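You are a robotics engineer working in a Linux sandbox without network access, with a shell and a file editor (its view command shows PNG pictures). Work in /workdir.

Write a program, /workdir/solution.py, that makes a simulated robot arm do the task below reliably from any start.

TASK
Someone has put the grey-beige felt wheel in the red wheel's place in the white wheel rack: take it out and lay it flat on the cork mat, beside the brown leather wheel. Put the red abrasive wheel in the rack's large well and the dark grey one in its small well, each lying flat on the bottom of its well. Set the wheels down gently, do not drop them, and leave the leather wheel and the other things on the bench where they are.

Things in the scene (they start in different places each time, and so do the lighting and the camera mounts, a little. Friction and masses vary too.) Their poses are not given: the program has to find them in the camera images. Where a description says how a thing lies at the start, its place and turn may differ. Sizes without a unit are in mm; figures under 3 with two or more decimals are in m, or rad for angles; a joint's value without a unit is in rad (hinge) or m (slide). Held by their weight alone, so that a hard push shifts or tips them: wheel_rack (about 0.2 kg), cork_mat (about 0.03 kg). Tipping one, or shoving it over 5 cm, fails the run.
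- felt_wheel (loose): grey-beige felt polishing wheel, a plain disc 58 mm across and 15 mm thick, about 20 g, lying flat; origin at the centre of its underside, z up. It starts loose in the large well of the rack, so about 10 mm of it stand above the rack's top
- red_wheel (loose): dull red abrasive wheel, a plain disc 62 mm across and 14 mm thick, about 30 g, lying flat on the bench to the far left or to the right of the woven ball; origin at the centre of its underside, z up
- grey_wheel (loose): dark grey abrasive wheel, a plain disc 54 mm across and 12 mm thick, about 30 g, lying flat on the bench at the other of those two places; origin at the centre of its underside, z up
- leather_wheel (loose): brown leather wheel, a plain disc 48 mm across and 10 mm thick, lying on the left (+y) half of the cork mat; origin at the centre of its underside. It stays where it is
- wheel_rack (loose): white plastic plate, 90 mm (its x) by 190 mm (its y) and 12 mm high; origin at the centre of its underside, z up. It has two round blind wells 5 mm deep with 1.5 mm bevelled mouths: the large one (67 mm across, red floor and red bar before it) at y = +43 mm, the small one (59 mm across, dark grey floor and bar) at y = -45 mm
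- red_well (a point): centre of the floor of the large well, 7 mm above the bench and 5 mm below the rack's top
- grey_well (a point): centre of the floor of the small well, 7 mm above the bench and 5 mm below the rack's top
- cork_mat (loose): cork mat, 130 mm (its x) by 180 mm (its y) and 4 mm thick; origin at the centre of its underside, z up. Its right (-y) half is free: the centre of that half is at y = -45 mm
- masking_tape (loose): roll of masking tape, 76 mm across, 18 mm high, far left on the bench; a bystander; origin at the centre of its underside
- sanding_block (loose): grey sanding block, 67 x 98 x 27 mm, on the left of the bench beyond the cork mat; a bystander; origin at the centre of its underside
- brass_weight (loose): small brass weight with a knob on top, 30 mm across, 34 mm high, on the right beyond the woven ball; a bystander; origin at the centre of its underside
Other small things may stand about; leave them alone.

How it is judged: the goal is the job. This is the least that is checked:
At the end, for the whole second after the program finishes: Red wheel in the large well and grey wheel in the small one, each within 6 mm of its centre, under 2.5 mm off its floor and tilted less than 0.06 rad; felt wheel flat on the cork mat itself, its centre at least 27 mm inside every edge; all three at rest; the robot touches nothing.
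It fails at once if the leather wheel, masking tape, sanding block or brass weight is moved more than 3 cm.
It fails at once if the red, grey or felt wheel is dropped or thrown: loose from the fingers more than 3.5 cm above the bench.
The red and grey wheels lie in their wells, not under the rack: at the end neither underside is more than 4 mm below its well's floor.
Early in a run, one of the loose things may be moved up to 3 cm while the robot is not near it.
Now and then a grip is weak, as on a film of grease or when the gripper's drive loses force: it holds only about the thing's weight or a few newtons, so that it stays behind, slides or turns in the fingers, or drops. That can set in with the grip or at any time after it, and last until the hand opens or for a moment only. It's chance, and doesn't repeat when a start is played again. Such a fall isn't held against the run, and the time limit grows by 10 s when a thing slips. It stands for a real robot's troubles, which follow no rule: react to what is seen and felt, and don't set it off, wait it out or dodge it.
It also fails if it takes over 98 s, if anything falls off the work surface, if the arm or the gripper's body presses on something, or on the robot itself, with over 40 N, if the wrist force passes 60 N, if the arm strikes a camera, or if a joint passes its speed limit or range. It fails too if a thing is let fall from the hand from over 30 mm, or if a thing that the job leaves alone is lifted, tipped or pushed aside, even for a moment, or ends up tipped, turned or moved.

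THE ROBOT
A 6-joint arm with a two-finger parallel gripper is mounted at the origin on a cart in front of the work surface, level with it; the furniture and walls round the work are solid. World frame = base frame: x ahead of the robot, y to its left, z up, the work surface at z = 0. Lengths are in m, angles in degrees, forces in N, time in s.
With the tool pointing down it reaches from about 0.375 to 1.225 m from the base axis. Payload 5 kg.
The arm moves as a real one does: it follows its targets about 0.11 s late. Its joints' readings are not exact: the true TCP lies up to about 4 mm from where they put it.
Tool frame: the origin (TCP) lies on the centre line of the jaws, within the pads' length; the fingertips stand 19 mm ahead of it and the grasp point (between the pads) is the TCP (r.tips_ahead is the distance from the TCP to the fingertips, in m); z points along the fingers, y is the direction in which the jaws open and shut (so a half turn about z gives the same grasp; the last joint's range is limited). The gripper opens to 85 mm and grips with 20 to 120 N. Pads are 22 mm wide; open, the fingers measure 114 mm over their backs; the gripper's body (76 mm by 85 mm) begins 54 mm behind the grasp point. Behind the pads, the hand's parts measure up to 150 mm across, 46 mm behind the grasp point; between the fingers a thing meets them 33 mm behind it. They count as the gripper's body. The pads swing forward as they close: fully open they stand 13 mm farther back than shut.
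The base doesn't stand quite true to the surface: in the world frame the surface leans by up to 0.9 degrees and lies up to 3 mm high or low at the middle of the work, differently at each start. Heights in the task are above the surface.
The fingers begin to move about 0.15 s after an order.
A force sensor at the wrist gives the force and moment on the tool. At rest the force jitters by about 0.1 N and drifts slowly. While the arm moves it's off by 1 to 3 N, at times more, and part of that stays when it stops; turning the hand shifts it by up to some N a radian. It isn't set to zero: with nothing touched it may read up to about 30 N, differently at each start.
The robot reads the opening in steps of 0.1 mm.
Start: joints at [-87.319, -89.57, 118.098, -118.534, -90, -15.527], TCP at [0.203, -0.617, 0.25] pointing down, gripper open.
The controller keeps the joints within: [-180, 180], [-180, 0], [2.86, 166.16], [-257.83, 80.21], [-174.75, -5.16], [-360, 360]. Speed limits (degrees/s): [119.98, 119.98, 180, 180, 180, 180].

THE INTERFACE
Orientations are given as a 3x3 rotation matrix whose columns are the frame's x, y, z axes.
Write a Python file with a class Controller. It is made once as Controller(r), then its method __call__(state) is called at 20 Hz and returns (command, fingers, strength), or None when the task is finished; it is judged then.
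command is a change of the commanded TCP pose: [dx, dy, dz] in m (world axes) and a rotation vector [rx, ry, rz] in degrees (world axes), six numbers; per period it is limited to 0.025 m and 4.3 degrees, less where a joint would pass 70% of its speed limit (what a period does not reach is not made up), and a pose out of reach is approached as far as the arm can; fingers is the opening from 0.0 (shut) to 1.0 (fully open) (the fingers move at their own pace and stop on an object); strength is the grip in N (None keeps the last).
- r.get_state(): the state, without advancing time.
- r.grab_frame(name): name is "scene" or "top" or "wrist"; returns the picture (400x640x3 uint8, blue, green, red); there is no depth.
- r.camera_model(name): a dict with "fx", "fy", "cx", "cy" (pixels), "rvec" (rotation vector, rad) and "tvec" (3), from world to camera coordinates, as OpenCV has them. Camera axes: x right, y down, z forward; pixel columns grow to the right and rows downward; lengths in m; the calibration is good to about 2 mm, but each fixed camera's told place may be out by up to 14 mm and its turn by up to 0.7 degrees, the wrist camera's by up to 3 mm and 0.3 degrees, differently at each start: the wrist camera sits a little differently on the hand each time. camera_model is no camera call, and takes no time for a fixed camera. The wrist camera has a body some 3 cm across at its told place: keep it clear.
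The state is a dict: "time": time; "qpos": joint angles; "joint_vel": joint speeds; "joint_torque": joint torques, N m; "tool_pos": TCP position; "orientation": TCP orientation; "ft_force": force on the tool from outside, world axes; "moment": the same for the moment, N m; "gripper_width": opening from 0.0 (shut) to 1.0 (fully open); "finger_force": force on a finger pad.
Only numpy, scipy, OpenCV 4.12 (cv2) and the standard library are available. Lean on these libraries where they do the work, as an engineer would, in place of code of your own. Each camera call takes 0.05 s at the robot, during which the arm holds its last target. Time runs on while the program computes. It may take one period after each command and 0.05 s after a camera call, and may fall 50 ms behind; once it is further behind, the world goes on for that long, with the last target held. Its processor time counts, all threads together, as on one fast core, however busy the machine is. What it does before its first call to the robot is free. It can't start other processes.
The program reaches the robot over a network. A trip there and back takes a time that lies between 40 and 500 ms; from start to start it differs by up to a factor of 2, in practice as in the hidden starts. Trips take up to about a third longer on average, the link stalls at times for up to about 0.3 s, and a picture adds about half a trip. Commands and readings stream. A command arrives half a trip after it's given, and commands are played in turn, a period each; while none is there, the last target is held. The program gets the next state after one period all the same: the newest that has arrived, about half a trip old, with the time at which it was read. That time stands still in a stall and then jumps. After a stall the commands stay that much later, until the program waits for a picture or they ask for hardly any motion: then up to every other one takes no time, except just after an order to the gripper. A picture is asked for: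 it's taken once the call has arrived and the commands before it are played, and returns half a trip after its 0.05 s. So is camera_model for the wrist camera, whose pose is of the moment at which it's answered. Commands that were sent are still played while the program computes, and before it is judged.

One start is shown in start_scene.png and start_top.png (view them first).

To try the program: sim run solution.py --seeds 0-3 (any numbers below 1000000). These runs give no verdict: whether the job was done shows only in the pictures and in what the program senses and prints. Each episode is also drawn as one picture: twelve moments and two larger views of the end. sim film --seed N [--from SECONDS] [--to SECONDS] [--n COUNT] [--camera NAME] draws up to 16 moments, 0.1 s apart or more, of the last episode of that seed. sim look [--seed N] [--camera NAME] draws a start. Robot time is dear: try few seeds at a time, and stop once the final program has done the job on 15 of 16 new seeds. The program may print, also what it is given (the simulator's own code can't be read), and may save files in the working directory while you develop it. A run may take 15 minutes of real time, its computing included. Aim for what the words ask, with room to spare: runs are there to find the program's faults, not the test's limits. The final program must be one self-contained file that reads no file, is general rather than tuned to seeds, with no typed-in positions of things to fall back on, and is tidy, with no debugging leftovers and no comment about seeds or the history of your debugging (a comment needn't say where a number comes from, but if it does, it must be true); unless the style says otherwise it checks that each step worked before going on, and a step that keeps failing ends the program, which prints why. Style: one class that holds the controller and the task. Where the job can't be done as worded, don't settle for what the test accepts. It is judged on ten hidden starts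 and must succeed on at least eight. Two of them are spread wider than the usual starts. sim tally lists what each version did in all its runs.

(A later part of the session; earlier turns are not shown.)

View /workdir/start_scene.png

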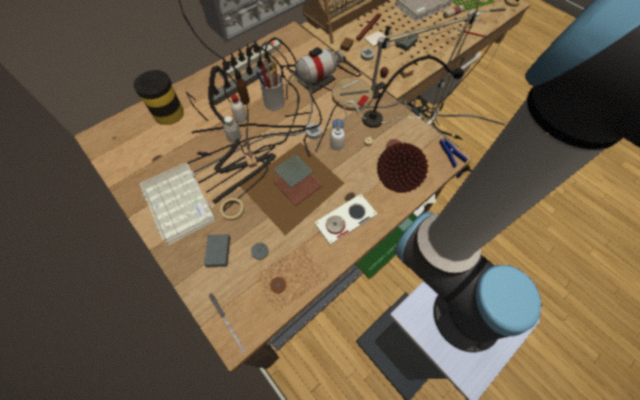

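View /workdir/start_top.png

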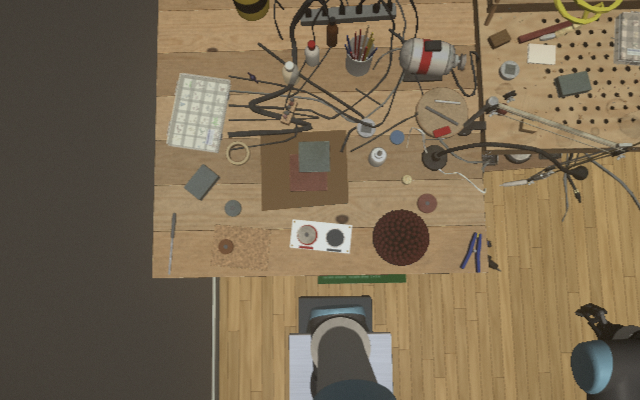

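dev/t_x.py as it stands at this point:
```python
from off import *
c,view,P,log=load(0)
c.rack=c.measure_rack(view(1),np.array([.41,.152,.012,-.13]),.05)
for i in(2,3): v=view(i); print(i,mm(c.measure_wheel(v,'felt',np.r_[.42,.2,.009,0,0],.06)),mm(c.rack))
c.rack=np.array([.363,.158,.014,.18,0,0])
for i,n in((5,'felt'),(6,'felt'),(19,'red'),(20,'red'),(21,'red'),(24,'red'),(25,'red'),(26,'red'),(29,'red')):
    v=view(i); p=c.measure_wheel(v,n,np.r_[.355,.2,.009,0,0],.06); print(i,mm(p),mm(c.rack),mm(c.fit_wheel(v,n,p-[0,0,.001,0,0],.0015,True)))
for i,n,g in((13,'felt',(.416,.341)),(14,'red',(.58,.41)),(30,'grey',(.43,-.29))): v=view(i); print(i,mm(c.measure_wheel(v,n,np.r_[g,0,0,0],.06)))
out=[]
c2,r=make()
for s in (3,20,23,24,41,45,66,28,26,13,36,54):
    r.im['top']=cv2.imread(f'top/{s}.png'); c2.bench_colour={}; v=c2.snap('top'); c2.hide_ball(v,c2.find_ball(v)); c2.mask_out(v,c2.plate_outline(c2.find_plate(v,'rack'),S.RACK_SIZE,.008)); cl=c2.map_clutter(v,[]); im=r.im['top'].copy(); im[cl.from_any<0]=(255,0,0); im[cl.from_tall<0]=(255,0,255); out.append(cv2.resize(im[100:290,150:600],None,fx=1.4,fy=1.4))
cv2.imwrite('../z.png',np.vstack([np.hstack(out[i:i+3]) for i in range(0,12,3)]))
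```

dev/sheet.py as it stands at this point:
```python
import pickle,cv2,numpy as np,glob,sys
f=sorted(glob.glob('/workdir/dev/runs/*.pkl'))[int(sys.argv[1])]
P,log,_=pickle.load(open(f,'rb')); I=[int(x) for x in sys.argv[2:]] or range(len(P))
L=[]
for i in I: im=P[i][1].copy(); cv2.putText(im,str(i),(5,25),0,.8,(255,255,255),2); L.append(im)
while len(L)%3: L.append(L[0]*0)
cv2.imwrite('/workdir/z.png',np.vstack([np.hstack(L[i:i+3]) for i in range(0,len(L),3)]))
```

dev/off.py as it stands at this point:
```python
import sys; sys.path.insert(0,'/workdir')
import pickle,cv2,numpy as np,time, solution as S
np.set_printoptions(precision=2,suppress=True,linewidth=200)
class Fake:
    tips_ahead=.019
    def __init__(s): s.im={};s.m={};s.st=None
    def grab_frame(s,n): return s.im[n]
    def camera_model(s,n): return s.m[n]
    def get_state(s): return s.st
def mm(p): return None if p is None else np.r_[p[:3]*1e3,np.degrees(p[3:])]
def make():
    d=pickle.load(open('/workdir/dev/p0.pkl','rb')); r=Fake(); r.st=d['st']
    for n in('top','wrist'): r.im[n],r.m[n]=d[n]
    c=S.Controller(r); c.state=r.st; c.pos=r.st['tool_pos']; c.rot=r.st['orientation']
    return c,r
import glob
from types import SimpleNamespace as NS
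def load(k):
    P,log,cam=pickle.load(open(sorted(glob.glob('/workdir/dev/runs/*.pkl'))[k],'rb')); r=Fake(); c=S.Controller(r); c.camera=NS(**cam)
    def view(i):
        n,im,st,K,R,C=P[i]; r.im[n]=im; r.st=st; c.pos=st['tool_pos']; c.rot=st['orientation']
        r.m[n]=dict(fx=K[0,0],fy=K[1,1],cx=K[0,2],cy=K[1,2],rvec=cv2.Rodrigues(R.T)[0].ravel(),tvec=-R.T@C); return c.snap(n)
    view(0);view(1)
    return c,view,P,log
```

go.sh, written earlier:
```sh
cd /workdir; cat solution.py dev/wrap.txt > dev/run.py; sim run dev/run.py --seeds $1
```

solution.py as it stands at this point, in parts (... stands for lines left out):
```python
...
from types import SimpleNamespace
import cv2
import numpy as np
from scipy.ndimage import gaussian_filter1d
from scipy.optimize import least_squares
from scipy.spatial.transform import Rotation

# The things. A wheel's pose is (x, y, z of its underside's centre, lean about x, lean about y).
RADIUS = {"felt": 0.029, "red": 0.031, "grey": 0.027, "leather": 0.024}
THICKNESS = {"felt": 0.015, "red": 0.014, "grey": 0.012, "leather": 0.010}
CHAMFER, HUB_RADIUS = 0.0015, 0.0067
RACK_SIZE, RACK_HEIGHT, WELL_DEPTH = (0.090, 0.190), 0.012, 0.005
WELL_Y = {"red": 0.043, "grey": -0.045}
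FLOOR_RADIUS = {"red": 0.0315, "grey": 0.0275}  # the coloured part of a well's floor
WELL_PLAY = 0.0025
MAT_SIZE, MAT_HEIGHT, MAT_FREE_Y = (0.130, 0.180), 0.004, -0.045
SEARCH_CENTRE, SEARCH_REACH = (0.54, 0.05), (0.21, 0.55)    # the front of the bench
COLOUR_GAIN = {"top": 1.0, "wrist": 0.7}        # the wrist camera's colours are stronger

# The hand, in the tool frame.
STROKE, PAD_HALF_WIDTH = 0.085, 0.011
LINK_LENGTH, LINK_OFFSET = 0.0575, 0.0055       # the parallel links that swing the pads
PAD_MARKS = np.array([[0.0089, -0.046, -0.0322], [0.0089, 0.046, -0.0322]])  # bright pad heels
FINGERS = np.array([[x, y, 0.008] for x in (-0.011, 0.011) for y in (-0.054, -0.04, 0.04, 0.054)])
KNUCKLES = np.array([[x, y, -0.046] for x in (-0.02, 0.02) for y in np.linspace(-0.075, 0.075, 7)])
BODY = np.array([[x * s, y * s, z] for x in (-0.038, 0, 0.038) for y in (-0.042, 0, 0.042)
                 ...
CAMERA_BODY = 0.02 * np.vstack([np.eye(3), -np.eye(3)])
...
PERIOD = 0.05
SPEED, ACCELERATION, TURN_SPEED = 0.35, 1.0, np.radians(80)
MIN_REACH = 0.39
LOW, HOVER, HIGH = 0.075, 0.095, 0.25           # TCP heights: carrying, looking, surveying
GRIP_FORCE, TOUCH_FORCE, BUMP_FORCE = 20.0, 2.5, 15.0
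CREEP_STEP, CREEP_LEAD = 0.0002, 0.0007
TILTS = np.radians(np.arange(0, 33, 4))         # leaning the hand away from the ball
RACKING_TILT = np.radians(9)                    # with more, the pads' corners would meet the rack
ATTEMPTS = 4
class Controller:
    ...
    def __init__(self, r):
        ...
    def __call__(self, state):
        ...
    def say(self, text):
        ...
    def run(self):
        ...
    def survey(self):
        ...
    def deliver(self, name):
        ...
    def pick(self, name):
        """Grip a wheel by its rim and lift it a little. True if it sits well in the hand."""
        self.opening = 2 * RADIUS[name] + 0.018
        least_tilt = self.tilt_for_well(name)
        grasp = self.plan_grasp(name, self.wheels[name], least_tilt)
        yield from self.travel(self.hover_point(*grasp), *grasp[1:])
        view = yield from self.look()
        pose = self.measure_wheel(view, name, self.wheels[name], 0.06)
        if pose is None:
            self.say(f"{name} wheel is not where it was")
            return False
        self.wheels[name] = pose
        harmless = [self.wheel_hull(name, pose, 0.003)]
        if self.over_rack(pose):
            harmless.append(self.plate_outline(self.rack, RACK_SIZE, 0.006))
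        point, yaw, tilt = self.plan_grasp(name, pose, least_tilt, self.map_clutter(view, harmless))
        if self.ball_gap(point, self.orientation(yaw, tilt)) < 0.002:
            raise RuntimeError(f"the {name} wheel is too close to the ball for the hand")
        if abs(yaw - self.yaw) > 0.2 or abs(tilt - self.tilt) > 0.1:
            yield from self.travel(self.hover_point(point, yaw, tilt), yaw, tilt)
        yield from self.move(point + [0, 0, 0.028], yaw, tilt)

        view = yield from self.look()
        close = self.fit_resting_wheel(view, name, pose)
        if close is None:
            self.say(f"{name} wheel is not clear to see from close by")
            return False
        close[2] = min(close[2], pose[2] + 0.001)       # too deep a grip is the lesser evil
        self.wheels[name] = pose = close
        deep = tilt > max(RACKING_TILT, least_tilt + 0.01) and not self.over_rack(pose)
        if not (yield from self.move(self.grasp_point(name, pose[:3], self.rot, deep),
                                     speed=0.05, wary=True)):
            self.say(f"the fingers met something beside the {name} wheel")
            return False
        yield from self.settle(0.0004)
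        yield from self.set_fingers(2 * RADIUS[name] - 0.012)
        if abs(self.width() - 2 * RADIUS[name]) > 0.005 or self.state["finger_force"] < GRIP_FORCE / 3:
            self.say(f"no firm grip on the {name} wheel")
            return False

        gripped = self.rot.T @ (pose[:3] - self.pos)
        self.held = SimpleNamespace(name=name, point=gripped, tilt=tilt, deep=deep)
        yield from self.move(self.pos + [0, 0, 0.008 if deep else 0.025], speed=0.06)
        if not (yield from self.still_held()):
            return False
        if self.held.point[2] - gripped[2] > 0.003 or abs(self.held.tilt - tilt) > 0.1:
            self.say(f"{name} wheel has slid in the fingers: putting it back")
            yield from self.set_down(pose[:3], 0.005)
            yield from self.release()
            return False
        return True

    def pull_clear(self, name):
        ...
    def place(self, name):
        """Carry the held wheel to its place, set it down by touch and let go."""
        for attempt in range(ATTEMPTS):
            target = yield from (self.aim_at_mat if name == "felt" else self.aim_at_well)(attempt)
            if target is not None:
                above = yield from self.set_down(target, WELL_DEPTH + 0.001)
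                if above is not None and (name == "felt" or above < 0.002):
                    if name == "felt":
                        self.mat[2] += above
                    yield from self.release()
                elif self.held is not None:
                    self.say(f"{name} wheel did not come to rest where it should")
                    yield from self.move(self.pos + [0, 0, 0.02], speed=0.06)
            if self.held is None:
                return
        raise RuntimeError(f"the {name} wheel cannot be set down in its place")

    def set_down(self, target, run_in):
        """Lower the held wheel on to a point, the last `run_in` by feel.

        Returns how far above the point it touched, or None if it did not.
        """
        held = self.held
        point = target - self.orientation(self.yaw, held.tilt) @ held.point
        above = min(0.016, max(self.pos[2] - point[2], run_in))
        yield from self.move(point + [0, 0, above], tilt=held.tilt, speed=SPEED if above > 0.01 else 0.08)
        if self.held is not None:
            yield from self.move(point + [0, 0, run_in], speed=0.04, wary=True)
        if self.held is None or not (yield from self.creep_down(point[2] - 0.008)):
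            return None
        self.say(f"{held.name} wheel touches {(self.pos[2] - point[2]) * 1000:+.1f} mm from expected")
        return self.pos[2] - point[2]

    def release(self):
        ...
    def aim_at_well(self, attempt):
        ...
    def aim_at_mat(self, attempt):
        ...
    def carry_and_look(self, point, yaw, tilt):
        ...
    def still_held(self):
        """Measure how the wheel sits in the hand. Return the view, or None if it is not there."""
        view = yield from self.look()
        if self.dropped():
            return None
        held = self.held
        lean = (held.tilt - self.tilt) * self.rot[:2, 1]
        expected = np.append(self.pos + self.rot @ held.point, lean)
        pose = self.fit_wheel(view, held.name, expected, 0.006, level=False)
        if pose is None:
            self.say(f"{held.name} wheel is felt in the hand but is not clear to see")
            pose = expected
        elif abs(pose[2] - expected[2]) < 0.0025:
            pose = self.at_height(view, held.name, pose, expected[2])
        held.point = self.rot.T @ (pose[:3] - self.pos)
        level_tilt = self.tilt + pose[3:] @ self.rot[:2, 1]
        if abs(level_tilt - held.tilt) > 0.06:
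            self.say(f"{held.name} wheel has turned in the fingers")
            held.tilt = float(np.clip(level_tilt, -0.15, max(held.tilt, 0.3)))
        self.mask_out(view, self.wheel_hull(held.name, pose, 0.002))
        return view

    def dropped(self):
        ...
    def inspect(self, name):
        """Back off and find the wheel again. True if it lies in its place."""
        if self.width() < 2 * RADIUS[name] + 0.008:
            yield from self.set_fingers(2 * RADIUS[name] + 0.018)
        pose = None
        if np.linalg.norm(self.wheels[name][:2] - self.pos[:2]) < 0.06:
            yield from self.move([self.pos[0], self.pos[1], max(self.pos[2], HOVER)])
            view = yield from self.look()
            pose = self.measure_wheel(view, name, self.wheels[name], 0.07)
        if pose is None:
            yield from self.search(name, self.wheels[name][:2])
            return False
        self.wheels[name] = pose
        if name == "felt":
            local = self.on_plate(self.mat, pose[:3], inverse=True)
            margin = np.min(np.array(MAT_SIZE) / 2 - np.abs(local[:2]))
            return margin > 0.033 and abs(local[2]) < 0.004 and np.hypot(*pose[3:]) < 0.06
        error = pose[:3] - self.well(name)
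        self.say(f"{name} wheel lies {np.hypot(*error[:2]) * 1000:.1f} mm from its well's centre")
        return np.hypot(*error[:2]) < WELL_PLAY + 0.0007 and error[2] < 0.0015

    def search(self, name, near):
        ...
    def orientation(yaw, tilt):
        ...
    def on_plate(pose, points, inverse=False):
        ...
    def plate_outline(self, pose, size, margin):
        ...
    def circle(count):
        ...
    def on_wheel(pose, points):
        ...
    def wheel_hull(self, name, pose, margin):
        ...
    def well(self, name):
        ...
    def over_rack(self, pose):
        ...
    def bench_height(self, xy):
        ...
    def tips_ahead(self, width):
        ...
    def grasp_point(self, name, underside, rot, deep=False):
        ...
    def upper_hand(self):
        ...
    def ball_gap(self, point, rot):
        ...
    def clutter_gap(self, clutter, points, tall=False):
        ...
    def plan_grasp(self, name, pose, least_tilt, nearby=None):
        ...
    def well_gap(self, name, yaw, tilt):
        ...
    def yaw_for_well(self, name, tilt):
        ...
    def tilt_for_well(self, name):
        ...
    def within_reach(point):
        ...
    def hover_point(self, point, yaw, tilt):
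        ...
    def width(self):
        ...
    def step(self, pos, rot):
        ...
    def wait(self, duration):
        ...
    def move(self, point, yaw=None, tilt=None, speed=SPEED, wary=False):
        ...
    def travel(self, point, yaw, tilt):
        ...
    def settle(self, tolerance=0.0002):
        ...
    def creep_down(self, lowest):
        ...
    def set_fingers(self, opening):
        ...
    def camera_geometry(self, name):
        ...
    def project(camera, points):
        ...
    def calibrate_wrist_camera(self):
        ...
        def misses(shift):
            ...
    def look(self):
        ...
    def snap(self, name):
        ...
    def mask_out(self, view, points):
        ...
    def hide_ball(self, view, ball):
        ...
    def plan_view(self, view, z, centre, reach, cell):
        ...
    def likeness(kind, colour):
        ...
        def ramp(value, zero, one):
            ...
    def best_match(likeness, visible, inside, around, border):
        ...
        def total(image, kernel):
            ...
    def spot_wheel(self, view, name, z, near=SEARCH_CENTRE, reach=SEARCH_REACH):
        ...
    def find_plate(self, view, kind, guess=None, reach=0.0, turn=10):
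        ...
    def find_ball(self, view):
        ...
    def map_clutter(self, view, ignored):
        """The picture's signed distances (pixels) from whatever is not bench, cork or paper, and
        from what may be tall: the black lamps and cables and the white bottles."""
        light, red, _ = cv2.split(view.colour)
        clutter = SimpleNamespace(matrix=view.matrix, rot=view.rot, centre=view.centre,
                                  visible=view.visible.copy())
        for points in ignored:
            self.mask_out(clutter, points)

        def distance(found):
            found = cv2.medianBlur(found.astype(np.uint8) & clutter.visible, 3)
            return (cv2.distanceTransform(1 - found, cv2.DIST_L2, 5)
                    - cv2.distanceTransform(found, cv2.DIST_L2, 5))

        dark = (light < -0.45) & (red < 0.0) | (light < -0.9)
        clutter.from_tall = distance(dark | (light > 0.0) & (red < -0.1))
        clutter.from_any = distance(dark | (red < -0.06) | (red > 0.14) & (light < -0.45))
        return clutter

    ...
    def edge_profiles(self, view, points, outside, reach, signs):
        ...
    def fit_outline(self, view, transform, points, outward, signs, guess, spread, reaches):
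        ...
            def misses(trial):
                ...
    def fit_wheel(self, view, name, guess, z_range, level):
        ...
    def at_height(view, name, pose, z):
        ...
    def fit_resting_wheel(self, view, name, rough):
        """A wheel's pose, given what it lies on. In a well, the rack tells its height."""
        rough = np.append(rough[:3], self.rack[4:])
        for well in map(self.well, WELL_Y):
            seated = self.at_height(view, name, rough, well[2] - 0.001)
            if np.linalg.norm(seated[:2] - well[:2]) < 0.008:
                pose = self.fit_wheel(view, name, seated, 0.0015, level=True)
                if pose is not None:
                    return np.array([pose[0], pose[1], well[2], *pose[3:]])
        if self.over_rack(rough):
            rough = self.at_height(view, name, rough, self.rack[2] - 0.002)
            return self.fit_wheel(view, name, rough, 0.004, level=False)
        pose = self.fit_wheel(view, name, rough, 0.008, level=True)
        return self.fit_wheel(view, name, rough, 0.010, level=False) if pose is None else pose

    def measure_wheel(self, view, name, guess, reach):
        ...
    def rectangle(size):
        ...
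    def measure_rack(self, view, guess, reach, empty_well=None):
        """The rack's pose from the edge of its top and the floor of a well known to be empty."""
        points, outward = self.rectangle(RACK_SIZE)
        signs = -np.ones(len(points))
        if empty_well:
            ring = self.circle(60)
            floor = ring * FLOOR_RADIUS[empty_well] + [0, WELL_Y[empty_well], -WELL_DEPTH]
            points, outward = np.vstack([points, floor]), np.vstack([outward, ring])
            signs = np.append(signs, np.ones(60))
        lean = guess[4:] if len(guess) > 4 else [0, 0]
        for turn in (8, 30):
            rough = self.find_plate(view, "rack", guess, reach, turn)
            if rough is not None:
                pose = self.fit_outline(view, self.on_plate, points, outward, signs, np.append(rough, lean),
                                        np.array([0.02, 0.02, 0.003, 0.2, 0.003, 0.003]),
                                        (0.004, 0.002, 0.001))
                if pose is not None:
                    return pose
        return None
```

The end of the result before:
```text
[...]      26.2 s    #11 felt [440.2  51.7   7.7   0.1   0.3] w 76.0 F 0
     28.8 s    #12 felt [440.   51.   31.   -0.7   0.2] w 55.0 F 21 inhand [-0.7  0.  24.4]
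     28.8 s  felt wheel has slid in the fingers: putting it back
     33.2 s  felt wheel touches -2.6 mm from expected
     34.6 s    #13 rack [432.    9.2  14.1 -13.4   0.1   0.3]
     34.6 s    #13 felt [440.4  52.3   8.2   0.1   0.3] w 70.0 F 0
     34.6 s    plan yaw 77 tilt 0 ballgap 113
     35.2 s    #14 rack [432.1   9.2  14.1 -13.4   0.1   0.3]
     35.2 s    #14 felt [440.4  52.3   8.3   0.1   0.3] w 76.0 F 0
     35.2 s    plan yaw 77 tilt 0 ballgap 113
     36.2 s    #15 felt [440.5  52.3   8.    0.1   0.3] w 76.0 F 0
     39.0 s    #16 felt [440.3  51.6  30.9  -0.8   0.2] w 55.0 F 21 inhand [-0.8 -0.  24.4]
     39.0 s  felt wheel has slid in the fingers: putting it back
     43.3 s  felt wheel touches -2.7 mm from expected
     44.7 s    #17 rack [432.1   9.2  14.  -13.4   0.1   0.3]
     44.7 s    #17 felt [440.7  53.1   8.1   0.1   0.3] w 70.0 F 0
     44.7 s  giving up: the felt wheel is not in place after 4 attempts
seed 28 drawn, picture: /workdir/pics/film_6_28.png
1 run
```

```bash
cd /workdir; python3 - <<'E'
s=open('solution.py').read()
def R(a,b):
    global s
    assert s.count(a)==1,(s.count(a),a)
    s=s.replace(a,b)
R('{"red": 0.0315, "grey": 0.0275}  #','{"red": 0.0317, "grey": 0.0277}  #')
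R("WELL_PLAY = 0.0025\n","WELL_PLAY = 0.0025\nRACK_BLEED = 0.0008                             # how much larger the white rack looks than it is\n")
R("self.rectangle(RACK_SIZE)","self.rectangle(np.add(RACK_SIZE, RACK_BLEED))")
R("rough, well[2] - 0.001)","rough, well[2])")
R("elif abs(pose[2] - expected[2]) < 0.0025:","elif abs(pose[2] - expected[2]) < SLIDE:")
R("self.held.point[2] - gripped[2] > 0.003","self.held.point[2] - gripped[2] > SLIDE")
R("TILTS =","SLIDE = 0.003                                   # less than this is a wheel bedding into the pads\nTILTS =")
R("""                    if name == "felt":
                        self.mat[2] += above
""","")
R("abs(local[2]) < 0.004","abs(local[2]) < 0.007")
R("above < 0.002)","above < 0.0022)")
R("WELL_DEPTH + 0.001)\n                if above","WELL_DEPTH + 0.0012)\n                if above")
R("""        def distance(found):
            found = cv2.medianBlur(found.astype(np.uint8) & clutter.visible, 3)""","""        def distance(found, speck):
            found = cv2.medianBlur(found.astype(np.uint8) & clutter.visible, speck)""")
R("(light > 0.0) & (red < -0.1))","(light > 0.0) & (red < -0.1), 7)")
R("(red > 0.14) & (light < -0.45))","(red > 0.14) & (light < -0.45), 3)")
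open('solution.py','w').write(s)
E
cd dev; python3 t_x.py; cp ../z.png ../z2.png; python3 sheet.py 2 8 12 13 14 25 26 27 28 29; python3 - <<'E'
from off import *
c,view,P,log=load(2)
for st,p,f in log:
    t=st['time']
    if 20.5<t<21.3 or 25.3<t<26.3 or 33<t<35.4: print('%.2f'%t,st['tool_pos']*1e3,st['ft_force'],'%.1f %.1f'%(st['gripper_width']*85,st['finger_force']))
E
```

View /workdir/z.png

View /workdir/z2.png

```text
2 [418.7  198.46   7.74   0.1    0.01] [413.54 153.53  12.66  -7.56   0.1    0.01]
3 [418.75 198.31   7.68   0.11   0.  ] [413.6  153.66  12.59  -7.57   0.11   0.  ]
5 [350.53 198.93   7.65   0.05  -0.  ] [362.93 157.43  12.62  10.77   0.05  -0.  ] [350.54 198.92   7.43   0.05  -0.  ]
6 [351.47 199.77   7.78   0.05  -0.  ] [364.16 158.12  12.74  10.65   0.05  -0.  ] [351.47 199.76   7.51   0.05  -0.  ]
19 [355.83 200.73   7.75   0.06  -0.  ] [363.73 157.48  12.71  10.62   0.06  -0.  ] [355.83 200.74   7.56   0.06  -0.  ]
20 [355.89 200.71   7.66   0.09   0.  ] [363.77 157.44  12.59  10.59   0.09   0.  ] [355.89 200.73   7.6    0.09   0.  ]
21 [356.31 201.37   7.76   0.09  -0.  ] [364.39 158.02  12.7   10.53   0.09  -0.  ] [356.3  201.37   7.53   0.09  -0.  ]
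24 [355.89 201.2    7.74   0.11  -0.01] [363.71 157.5   12.66  10.6    0.11  -0.01] [355.79 200.02   7.45   0.11  -0.01]
25 [355.99 201.14   7.68   0.14  -0.01] [363.82 157.39  12.57  10.58   0.14  -0.01] [355.91 199.99   7.55   0.14  -0.01]
26 [356.32 200.51   7.76   0.13  -0.01] [364.4  158.01  12.66  10.54   0.13  -0.01] [356.32 200.53   7.32   0.13  -0.01]
29 [355.85 200.37   7.75   0.15  -0.02] [363.71 157.53  12.64  10.59   0.15  -0.02] [355.86 200.37   7.59   0.15  -0.02]
13 [416.16 341.78   5.74   0.15  -0.02]
14 [581.56 408.44   3.85   0.15  -0.02]
30 [ 431.18 -289.53   -5.81    0.15   -0.02]
20.56 [451.54  33.24  36.81] [ 1.6  -8.17 -0.93] 54.8 21.2
20.62 [451.56  33.23  36.81] [ 1.68 -8.07 -1.21] 54.8 21.2
20.64 [451.56  33.23  36.8 ] [ 1.61 -8.07 -1.13] 54.8 21.2
20.69 [451.57  33.23  36.73] [ 1.66 -8.37 -1.37] 54.8 21.2
20.76 [451.57  33.23  36.53] [ 1.65 -8.08 -1.25] 54.8 21.2
20.80 [451.57  33.23  36.38] [ 1.36 -8.04 -1.22] 54.8 21.2
20.87 [451.56  33.23  36.17] [ 1.71 -7.98 -1.09] 54.8 21.2
20.91 [451.56  33.23  36.07] [ 1.47 -8.19 -0.87] 54.8 21.2
20.97 [451.56  33.23  35.9 ] [ 1.53 -8.02 -1.02] 54.8 21.2
21.02 [451.56  33.23  35.73] [ 1.37 -8.14 -0.76] 55.8 3.8
21.07 [451.57  33.23  35.57] [ 1.65 -7.94 -0.71] 56.8 1.7
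21.11 [451.56  33.23  35.44] [ 1.62 -7.98 -0.62] 57.0 0.0
21.17 [451.58  33.23  35.27] [ 1.78 -8.13 -0.2 ] 50.7 0.3
21.21 [451.79  33.15  35.28] [ 1.52 -8.13  6.15] 48.9 3.4
21.27 [451.97  33.09  35.22] [ 2.15 -8.    6.15] 49.2 3.4
25.32 [451.48  33.28  27.93] [ 1.45 -7.92 -1.11] 76.0 0.0
25.37 [451.5   33.28  27.88] [ 1.57 -7.97 -0.9 ] 76.0 0.0
25.41 [451.51  33.28  27.87] [ 1.58 -7.73 -0.85] 76.0 0.0
25.47 [451.53  33.27  27.87] [ 1.53 -7.88 -1.02] 76.0 0.0
25.52 [451.54  33.27  27.88] [ 1.44 -7.8  -1.24] 74.6 0.0
25.57 [451.54  33.27  27.87] [ 1.48 -8.   -0.92] 66.9 0.0
25.62 [451.54  33.27  27.88] [ 1.31 -7.93 -1.  ] 60.9 0.0
25.68 [451.75  33.2   28.03] [-0.27 -7.    9.77] 55.7 19.0
25.72 [451.85  33.17  28.11] [-0.57 -7.23  9.4 ] 55.3 19.1
25.77 [451.89  33.16  28.15] [-0.86 -7.32  9.75] 55.1 19.0
25.82 [451.9   33.16  28.16] [-0.99 -7.29  9.66] 55.1 19.0
25.87 [451.73  33.21  28.04] [ 1.59 -7.79 -1.21] 55.0 23.5
25.93 [451.56  33.26  27.91] [ 1.43 -7.61 -1.25] 55.3 19.8
25.97 [451.53  33.27  27.88] [ 1.55 -7.97 -1.12] 55.8 13.3
26.02 [451.51  33.28  27.96] [ 1.45 -7.78 -1.28] 56.1 12.8
26.07 [451.46  33.29  28.39] [ 1.18 -8.07 -1.21] 56.3 12.7
26.12 [451.43  33.29  29.63] [ 0.88 -7.66 -1.42] 56.3 12.6
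26.17 [451.42  33.3   31.05] [ 0.72 -7.76 -1.2 ] 56.3 12.6
26.22 [451.43  33.3   33.3 ] [ 1.33 -7.4  -1.1 ] 56.3 12.6
26.27 [451.47  33.28  35.88] [ 1.36 -7.56 -1.44] 56.3 12.6
33.03 [419.49 340.71  26.9 ] [ 1.34 -8.   -1.2 ] 56.3 12.6
33.08 [419.49 340.71  26.75] [ 1.78 -8.18 -1.29] 56.3 12.6
33.14 [419.49 340.71  26.58] [ 1.52 -8.15 -1.19] 56.3 12.6
33.18 [419.49 340.71  26.44] [ 1.62 -8.01 -1.23] 56.3 12.6
33.23 [419.49 340.71  26.29] [ 1.49 -7.81 -1.12] 56.3 12.6
33.27 [419.49 340.71  26.16] [ 1.72 -7.93 -1.09] 56.3 12.6
33.33 [419.49 340.71  25.97] [ 1.58 -7.81 -1.12] 56.3 12.6
33.38 [419.49 340.71  25.82] [ 1.44 -8.2  -1.01] 56.3 12.6
33.43 [419.49 340.71  25.67] [ 1.39 -8.2  -1.  ] 56.3 12.6
33.48 [419.49 340.71  25.53] [ 1.36 -8.11 -0.96] 56.3 12.6
33.54 [419.49 340.71  25.34] [ 1.45 -8.25 -1.19] 56.3 12.6
33.58 [419.49 340.71  25.21] [ 1.46 -8.08 -1.14] 56.3 12.6
33.63 [419.49 340.71  25.05] [ 1.47 -8.1  -1.17] 56.3 12.6
33.67 [419.49 340.71  24.93] [ 1.33 -8.17 -1.3 ] 56.3 12.6
33.73 [419.49 340.71  24.74] [ 1.39 -8.15 -1.02] 56.3 12.6
33.78 [419.48 340.71  24.58] [ 1.5  -8.19 -1.13] 56.3 12.6
33.84 [419.49 340.71  24.42] [ 1.13 -8.06 -0.32] 56.3 12.7
33.89 [419.52 340.73  24.3 ] [ 1.15 -8.1  -0.24] 56.3 12.7
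33.93 [419.52 340.73  24.17] [ 1.31 -8.26 -0.08] 56.3 12.8
33.94 [419.52 340.72  24.14] [ 1.18 -8.11  0.12] 56.3 12.8
33.94 [419.52 340.72  24.14] [ 1.18 -8.11  0.12] 56.3 12.8
34.09 [419.52 340.73  23.71] [ 1.22 -7.74  0.06] 56.3 12.8
34.14 [419.52 340.73  23.65] [ 1.18 -7.93  0.11] 56.4 12.6
34.19 [419.52 340.73  23.6 ] [ 1.29 -7.83  0.14] 56.4 12.6
34.24 [419.52 340.73  23.52] [ 1.39 -7.67 -0.17] 56.4 12.7
34.28 [419.52 340.73  23.45] [ 1.32 -7.86  0.11] 56.4 12.6
34.34 [419.53 340.74  23.29] [ 1.29 -7.68 -0.03] 56.4 12.7
34.38 [419.53 340.74  23.16] [ 1.05 -7.97  0.25] 56.4 12.6
34.44 [419.53 340.73  22.96] [ 1.03 -7.97 -0.12] 56.4 12.7
34.49 [419.53 340.73  22.81] [ 1.33 -7.87  0.06] 56.4 12.7
34.52 [419.53 340.73  22.72] [ 1.18 -7.9  -0.2 ] 56.4 12.6
34.59 [419.53 340.73  22.53] [ 1.21 -8.03 -0.03] 56.4 12.6
34.63 [419.53 340.73  22.4 ] [ 1.03 -7.9  -0.08] 56.4 12.7
34.68 [419.53 340.73  22.25] [ 1.06 -7.85 -0.14] 56.4 12.7
34.73 [419.53 340.73  22.11] [ 1.33 -7.99 -0.23] 56.4 12.6
34.78 [419.54 340.73  21.97] [ 1.33 -7.86 -0.21] 56.4 12.7
34.83 [419.53 340.73  21.82] [ 1.23 -8.01 -0.14] 56.4 12.6
34.88 [419.53 340.73  21.67] [ 1.12 -7.83  0.23] 56.4 12.6
34.94 [419.53 340.73  21.51] [ 1.13 -8.16 -0.11] 56.5 12.6
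34.99 [419.53 340.73  21.36] [ 1.34 -7.77 -0.08] 56.5 12.7
35.04 [419.53 340.73  21.22] [ 1.21 -7.83 -0.11] 56.5 12.6
35.09 [419.53 340.73  21.06] [ 1.03 -7.83 -0.13] 56.5 12.6
35.13 [419.53 340.74  20.94] [ 1.01 -7.72  0.12] 56.5 12.6
35.18 [419.53 340.73  20.78] [ 1.15 -7.89 -0.24] 56.5 12.6
35.23 [419.53 340.73  20.66] [ 0.95 -7.96  0.64] 56.5 12.9
35.29 [419.61 340.76  20.53] [ 1.11 -8.28  3.61] 56.7 13.0
35.34 [419.72 340.8   20.47] [ 0.8  -8.31  5.52] 56.7 12.9
35.39 [419.82 340.84  20.41] [ 0.8  -8.14  7.2 ] 56.8 12.9
```

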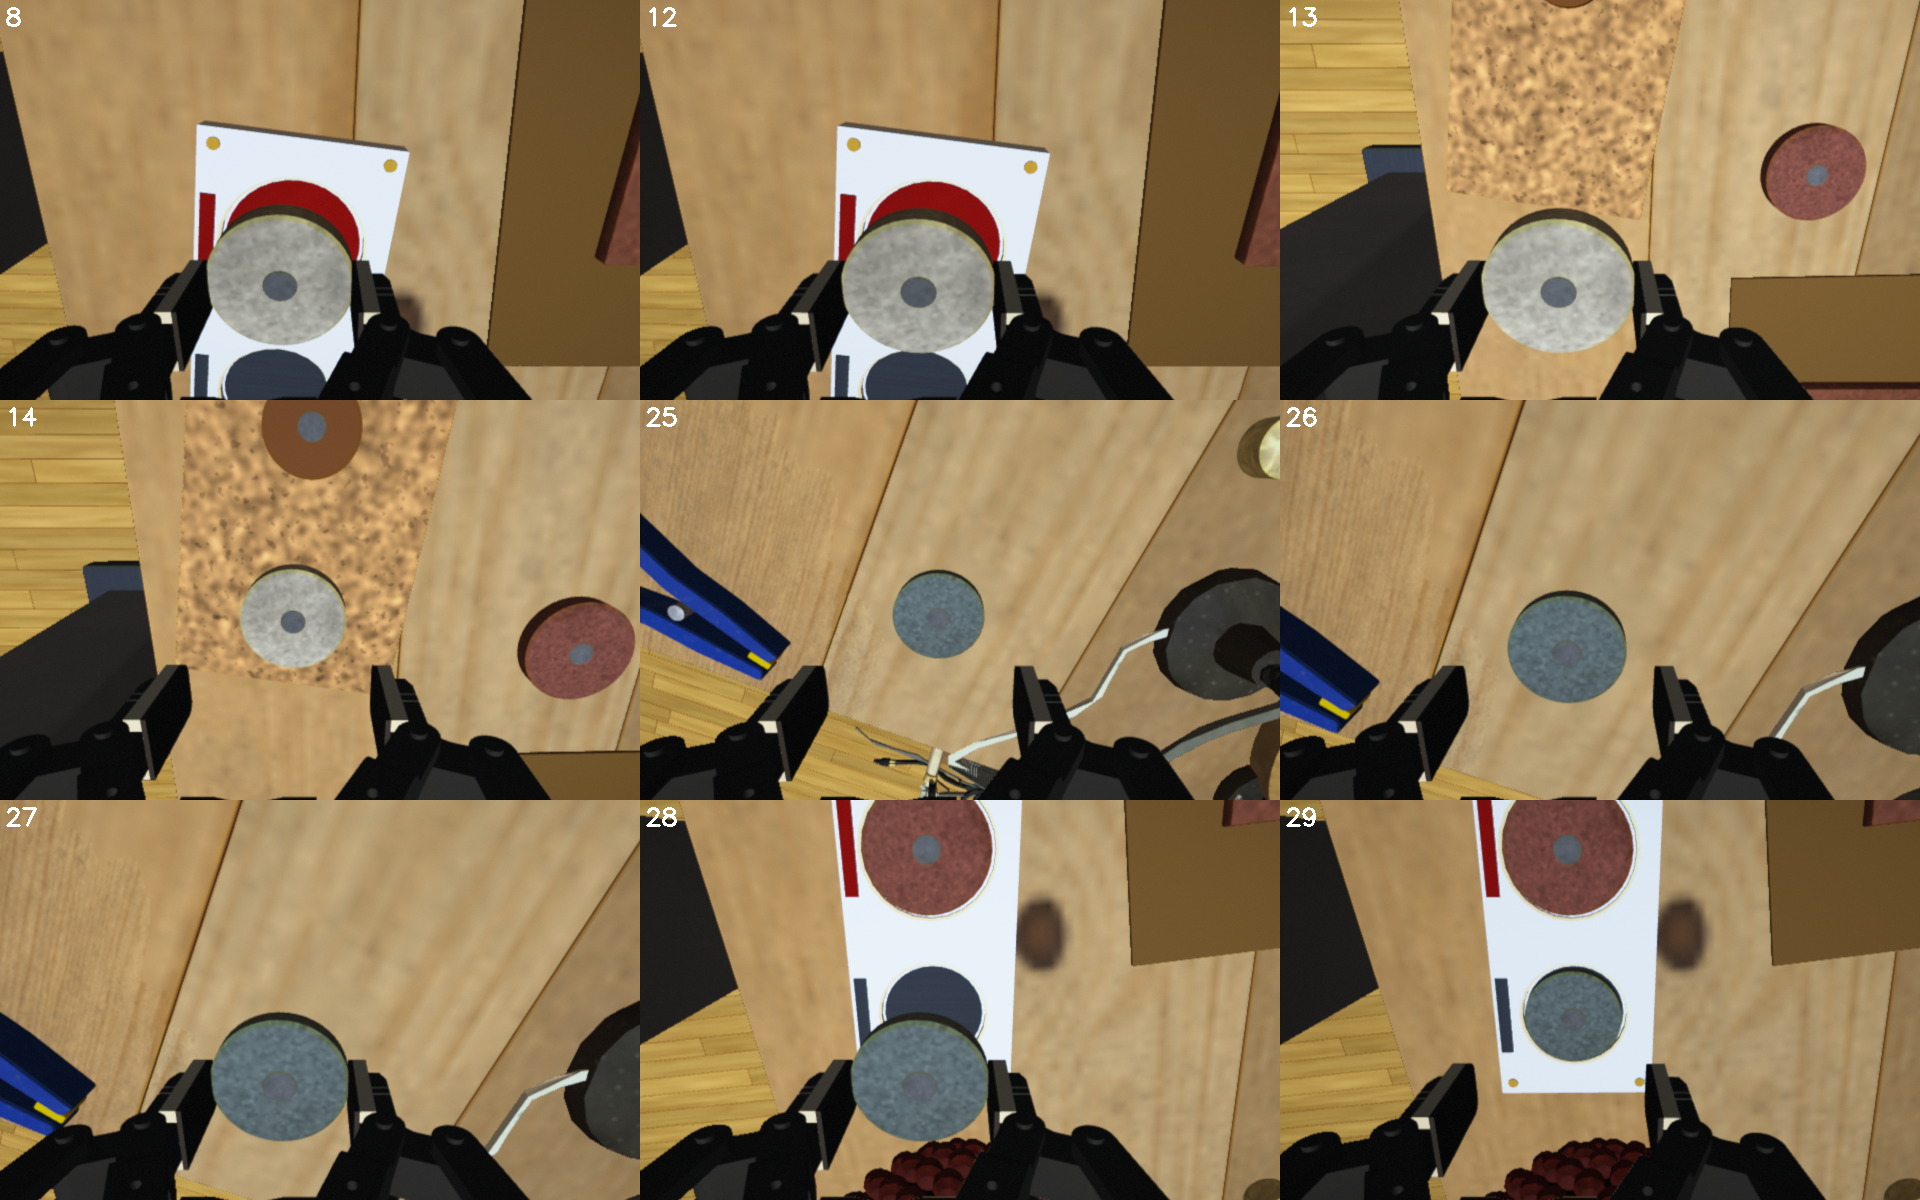

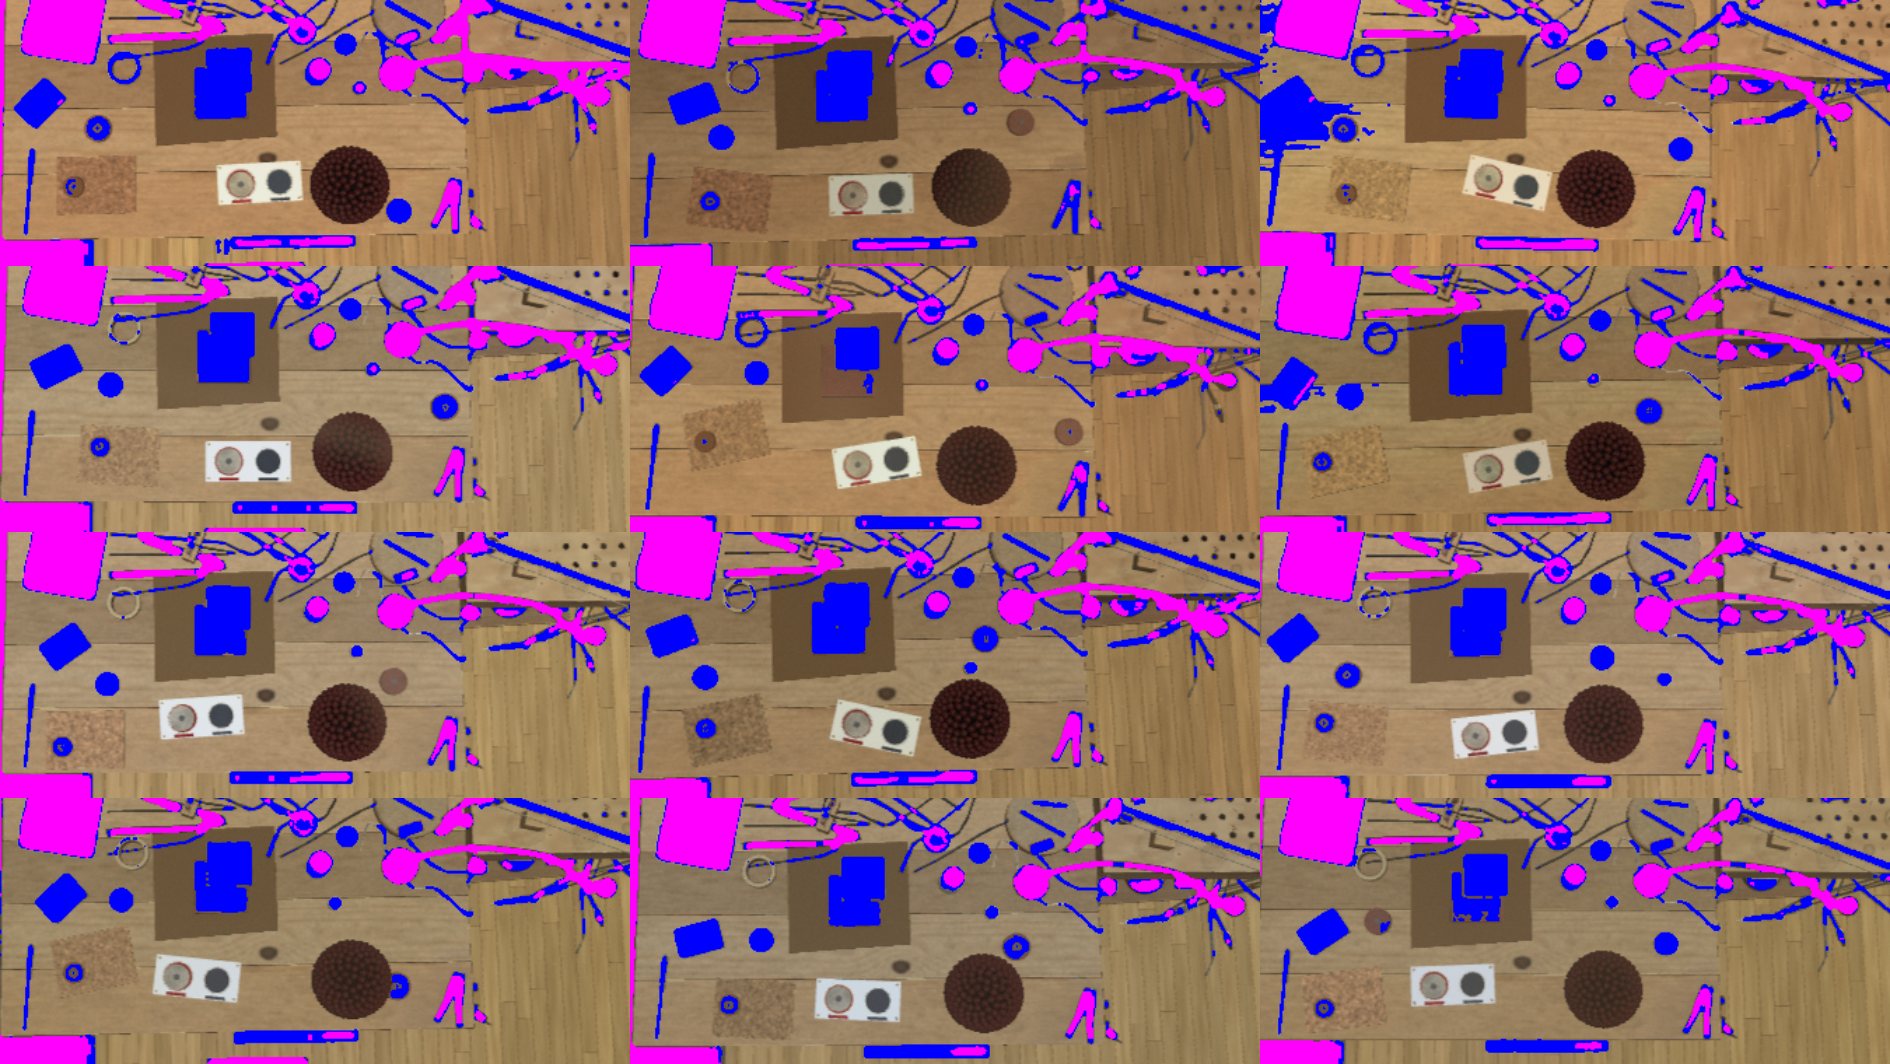

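```bash
cd /workdir; sed -i 's/creep_down(point\[2\] - 0.008)/creep_down(point[2] - 0.012)/' solution.py; for s in 7 28; do bash dev/go.sh $s; done
```

```text
seed 7: ran (63.38 s, 1.6 s of it while the program computed)
  peaks (forces smoothed over 0.04 s; joint_speed as a share of its limit): {'wrist_N': 17.63, 'joint_speed': 0.42}
  printed:
      3.6 s    #1 rack [409.  153.5  15.   -7.5   0.1   0. ]
      3.6 s    plan yaw 83 tilt 0 ballgap 260
      5.7 s    #2 rack [413.5 153.5  12.6  -7.6   0.1   0. ]
      5.7 s    #2 felt [418.7 198.4   9.2   0.1   0. ] w 76.0 F 0
      5.7 s    plan yaw 83 tilt 0 ballgap 262
      6.6 s    #3 felt [418.7 198.4   7.6   0.1   0. ] w 76.0 F 0
      9.2 s    #4 felt [418.6 197.8  31.   -0.6   0.3] w 55.3 F 21 inhand [-0.6 -0.  23. ]
     10.7 s    #5 felt [412.2 302.7 107.   -0.7  -0.3] w 55.3 F 21 inhand [-0.6  0.1 23. ]
     10.7 s    #5 mat [422.1 384.3   5.2  -8. ]
     14.3 s  felt wheel touches +1.4 mm from expected
     15.8 s    #6 felt [415.8 338.7   5.6   0.1   0. ] w 70.0 F 0
     15.8 s  felt wheel is in place
     15.8 s    plan yaw 82 tilt 0 ballgap 484
     17.1 s    #7 red [581.2 405.9   3.1   0.1   0. ] w 80.0 F 0
     17.1 s    plan yaw 82 tilt 0 ballgap 485
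     17.9 s    #8 red [581.2 406.2   3.2   0.1   0. ] w 80.0 F 0
     19.9 s  red wheel slipped out
     21.8 s    #10 red [581.  405.8   3.1   0.1   0. ] w 80.0 F 0
     21.8 s  red wheel lies 264.9 mm from its well's centre
     21.8 s    plan yaw 82 tilt 0 ballgap 485
     22.4 s    #11 red [581.1 405.7   3.    0.1   0. ] w 80.0 F 0
     22.4 s    plan yaw 82 tilt 0 ballgap 485
     23.2 s    #12 red [581.1 406.2   3.2   0.1   0. ] w 80.0 F 0
     25.8 s    #13 red [581.1 405.9  27.1  -0.5  -0. ] w 60.5 F 22 inhand [-0.3  0.  21.5]
     27.8 s    #14 red [419.1 195.7  73.5  -0.8   0.1] w 60.5 F 22 inhand [-0.4  0.  21.5]
     27.8 s    #14 rack [413.5 153.6  12.8  -7.6   0.2   0. ]
     31.5 s  red wheel touches -0.3 mm from expected
     32.9 s    #15 rack [413.5 153.4  12.6  -7.6   0.2   0. ]
     32.9 s    #15 red [420.  198.2  11.7   0.2   0. ] w 74.1 F 0
     32.9 s  red wheel lies 2.3 mm from its well's centre
     32.9 s  red wheel is in place
     32.9 s    plan yaw -105 tilt 16 ballgap 13
     37.5 s    #16 grey [ 431.  -289.5   -5.8    0.2    0. ] w 71.9 F 0
     37.5 s    plan yaw -105 tilt 24 ballgap 11
     40.2 s    #17 grey [ 431.1 -289.7   -5.4    0.2    0. ] w 71.9 F 0
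     42.7 s    #18 grey [ 432.1 -287.     0.5    2.6   -0.7] w 52.4 F 21 inhand [ 0.9 -0.2 24.1]
     42.7 s  pulling the grey wheel clear of the ball
     45.0 s  grey wheel touches +1.6 mm from expected
     45.3 s    plan yaw -113 tilt 0 ballgap 13
     48.0 s    #19 grey [ 426.6 -328.4   -6.2    0.2    0. ] w 71.9 F 0
     48.0 s    plan yaw -113 tilt 0 ballgap 13
     48.9 s    #20 grey [ 426.8 -328.5   -6.3    0.2    0. ] w 71.9 F 0
     51.5 s    #21 grey [ 427.1 -327.7   17.1    1.8   -0.7] w 52.4 F 21 inhand [-0.8  0.  22.7]
     56.3 s    #22 grey [407.3 108.   72.3  -2.    0.1] w 52.4 F 21 inhand [-0.9 -0.  22.7]
     56.3 s    #22 rack [412.6 153.5  12.2  -7.6   0.1   0. ]
     60.0 s  grey wheel touches -0.1 mm from expected
     61.5 s    #23 rack [412.8 153.1  12.   -7.6   0.2   0. ]
     61.5 s    #23 grey [407.7 111.2  11.9   0.2   0. ] w 66.0 F 0
     61.5 s  grey wheel lies 2.8 mm from its well's centre
     61.5 s  grey wheel is in place
     62.0 s  done
seed 7 drawn, picture: /workdir/pics/film_7_7.png
1 run
seed 28: ran (50.49 s, 1.51 s of it while the program computed)
  peaks (forces smoothed over 0.04 s; joint_speed as a share of its limit): {'wrist_N': 10.29, 'joint_speed': 0.44}
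  printed:
      3.5 s    #1 rack [429.9   8.8  13.7 -13.3   0.   -0. ]
      3.5 s    plan yaw 77 tilt 0 ballgap 112
      5.5 s    #2 rack [431.6   8.7  12.4 -13.3   0.   -0. ]
      5.5 s    #2 felt [439.7  50.8   8.3   0.   -0. ] w 76.0 F 0
      5.5 s    plan yaw 77 tilt 0 ballgap 112
      6.5 s    #3 felt [439.8  50.7   7.7   0.   -0. ] w 76.0 F 0
      9.2 s    #4 felt [439.7  50.1  31.2  -0.6   0.2] w 55.3 F 21 inhand [-0.6  0.  22.5]
     11.0 s    #5 felt [431.6 256.7 107.   -0.6  -0.1] w 55.3 F 21 inhand [-0.9  0.  23. ]
     11.0 s    #5 mat [435.5 338.6   4.4  14. ]
     15.0 s  felt wheel touches +0.5 mm from expected
     16.4 s    #6 felt [446.4 294.    3.1   0.   -0. ] w 70.0 F 0
     16.4 s  felt wheel is in place
     16.4 s    plan yaw 189 tilt 0 ballgap 429
     18.6 s    #7 grey [555.5 391.9   0.7   0.   -0. ] w 71.9 F 0
     18.6 s    plan yaw 189 tilt 0 ballgap 431
     19.6 s    #8 grey [555.4 392.    0.9   0.   -0. ] w 71.9 F 0
     22.2 s    #9 grey [556.4 392.1  24.2  -0.1  -1.3] w 52.4 F 21 inhand [-0.9 -0.1 22.8]
     26.1 s    #10 grey [420.9 -35.9  72.4  -1.1   0.6] w 52.4 F 21 inhand [-0.9 -0.2 22.6]
     26.1 s    #10 rack [430.9   8.7  12.4 -13.3   0.   -0. ]
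     29.8 s  grey wheel touches +0.2 mm from expected
     31.2 s    #11 rack [430.9   8.4  12.3 -13.3   0.   -0.1]
     31.2 s    #11 grey [420.6 -34.9   8.3   0.   -0.1] w 66.0 F 0
     31.2 s  grey wheel lies 0.5 mm from its well's centre
     31.2 s  grey wheel is in place
     31.2 s    plan yaw 114 tilt 0 ballgap 41
     34.5 s    #12 red [ 608.8 -252.6    0.4    0.    -0.1] w 80.0 F 0
     34.5 s    plan yaw 129 tilt 0 ballgap 40
     37.3 s    #13 red [ 609.1 -252.4    0.4    0.    -0.1] w 80.0 F 0
     40.1 s    #14 red [ 609.4 -252.8   24.2   -0.5   -0.5] w 60.5 F 22 inhand [-0.6  0.  21.5]
     43.4 s    #15 red [440.8  49.8  73.7  -0.5   0.1] w 60.5 F 22 inhand [-0.5  0.1 21.3]
     43.4 s    #15 rack [431.7   8.7  12.4 -13.3   0.1  -0.1]
     47.2 s  red wheel touches +0.1 mm from expected
     48.6 s    #16 rack [431.6   8.6  12.3 -13.3   0.1  -0.1]
     48.6 s    #16 red [441.5  50.2   7.3   0.1  -0.1] w 74.1 F 0
     48.6 s  red wheel lies 0.2 mm from its well's centre
     48.6 s  red wheel is in place
     49.1 s  done
seed 28 drawn, picture: /workdir/pics/film_8_28.png
1 run
```

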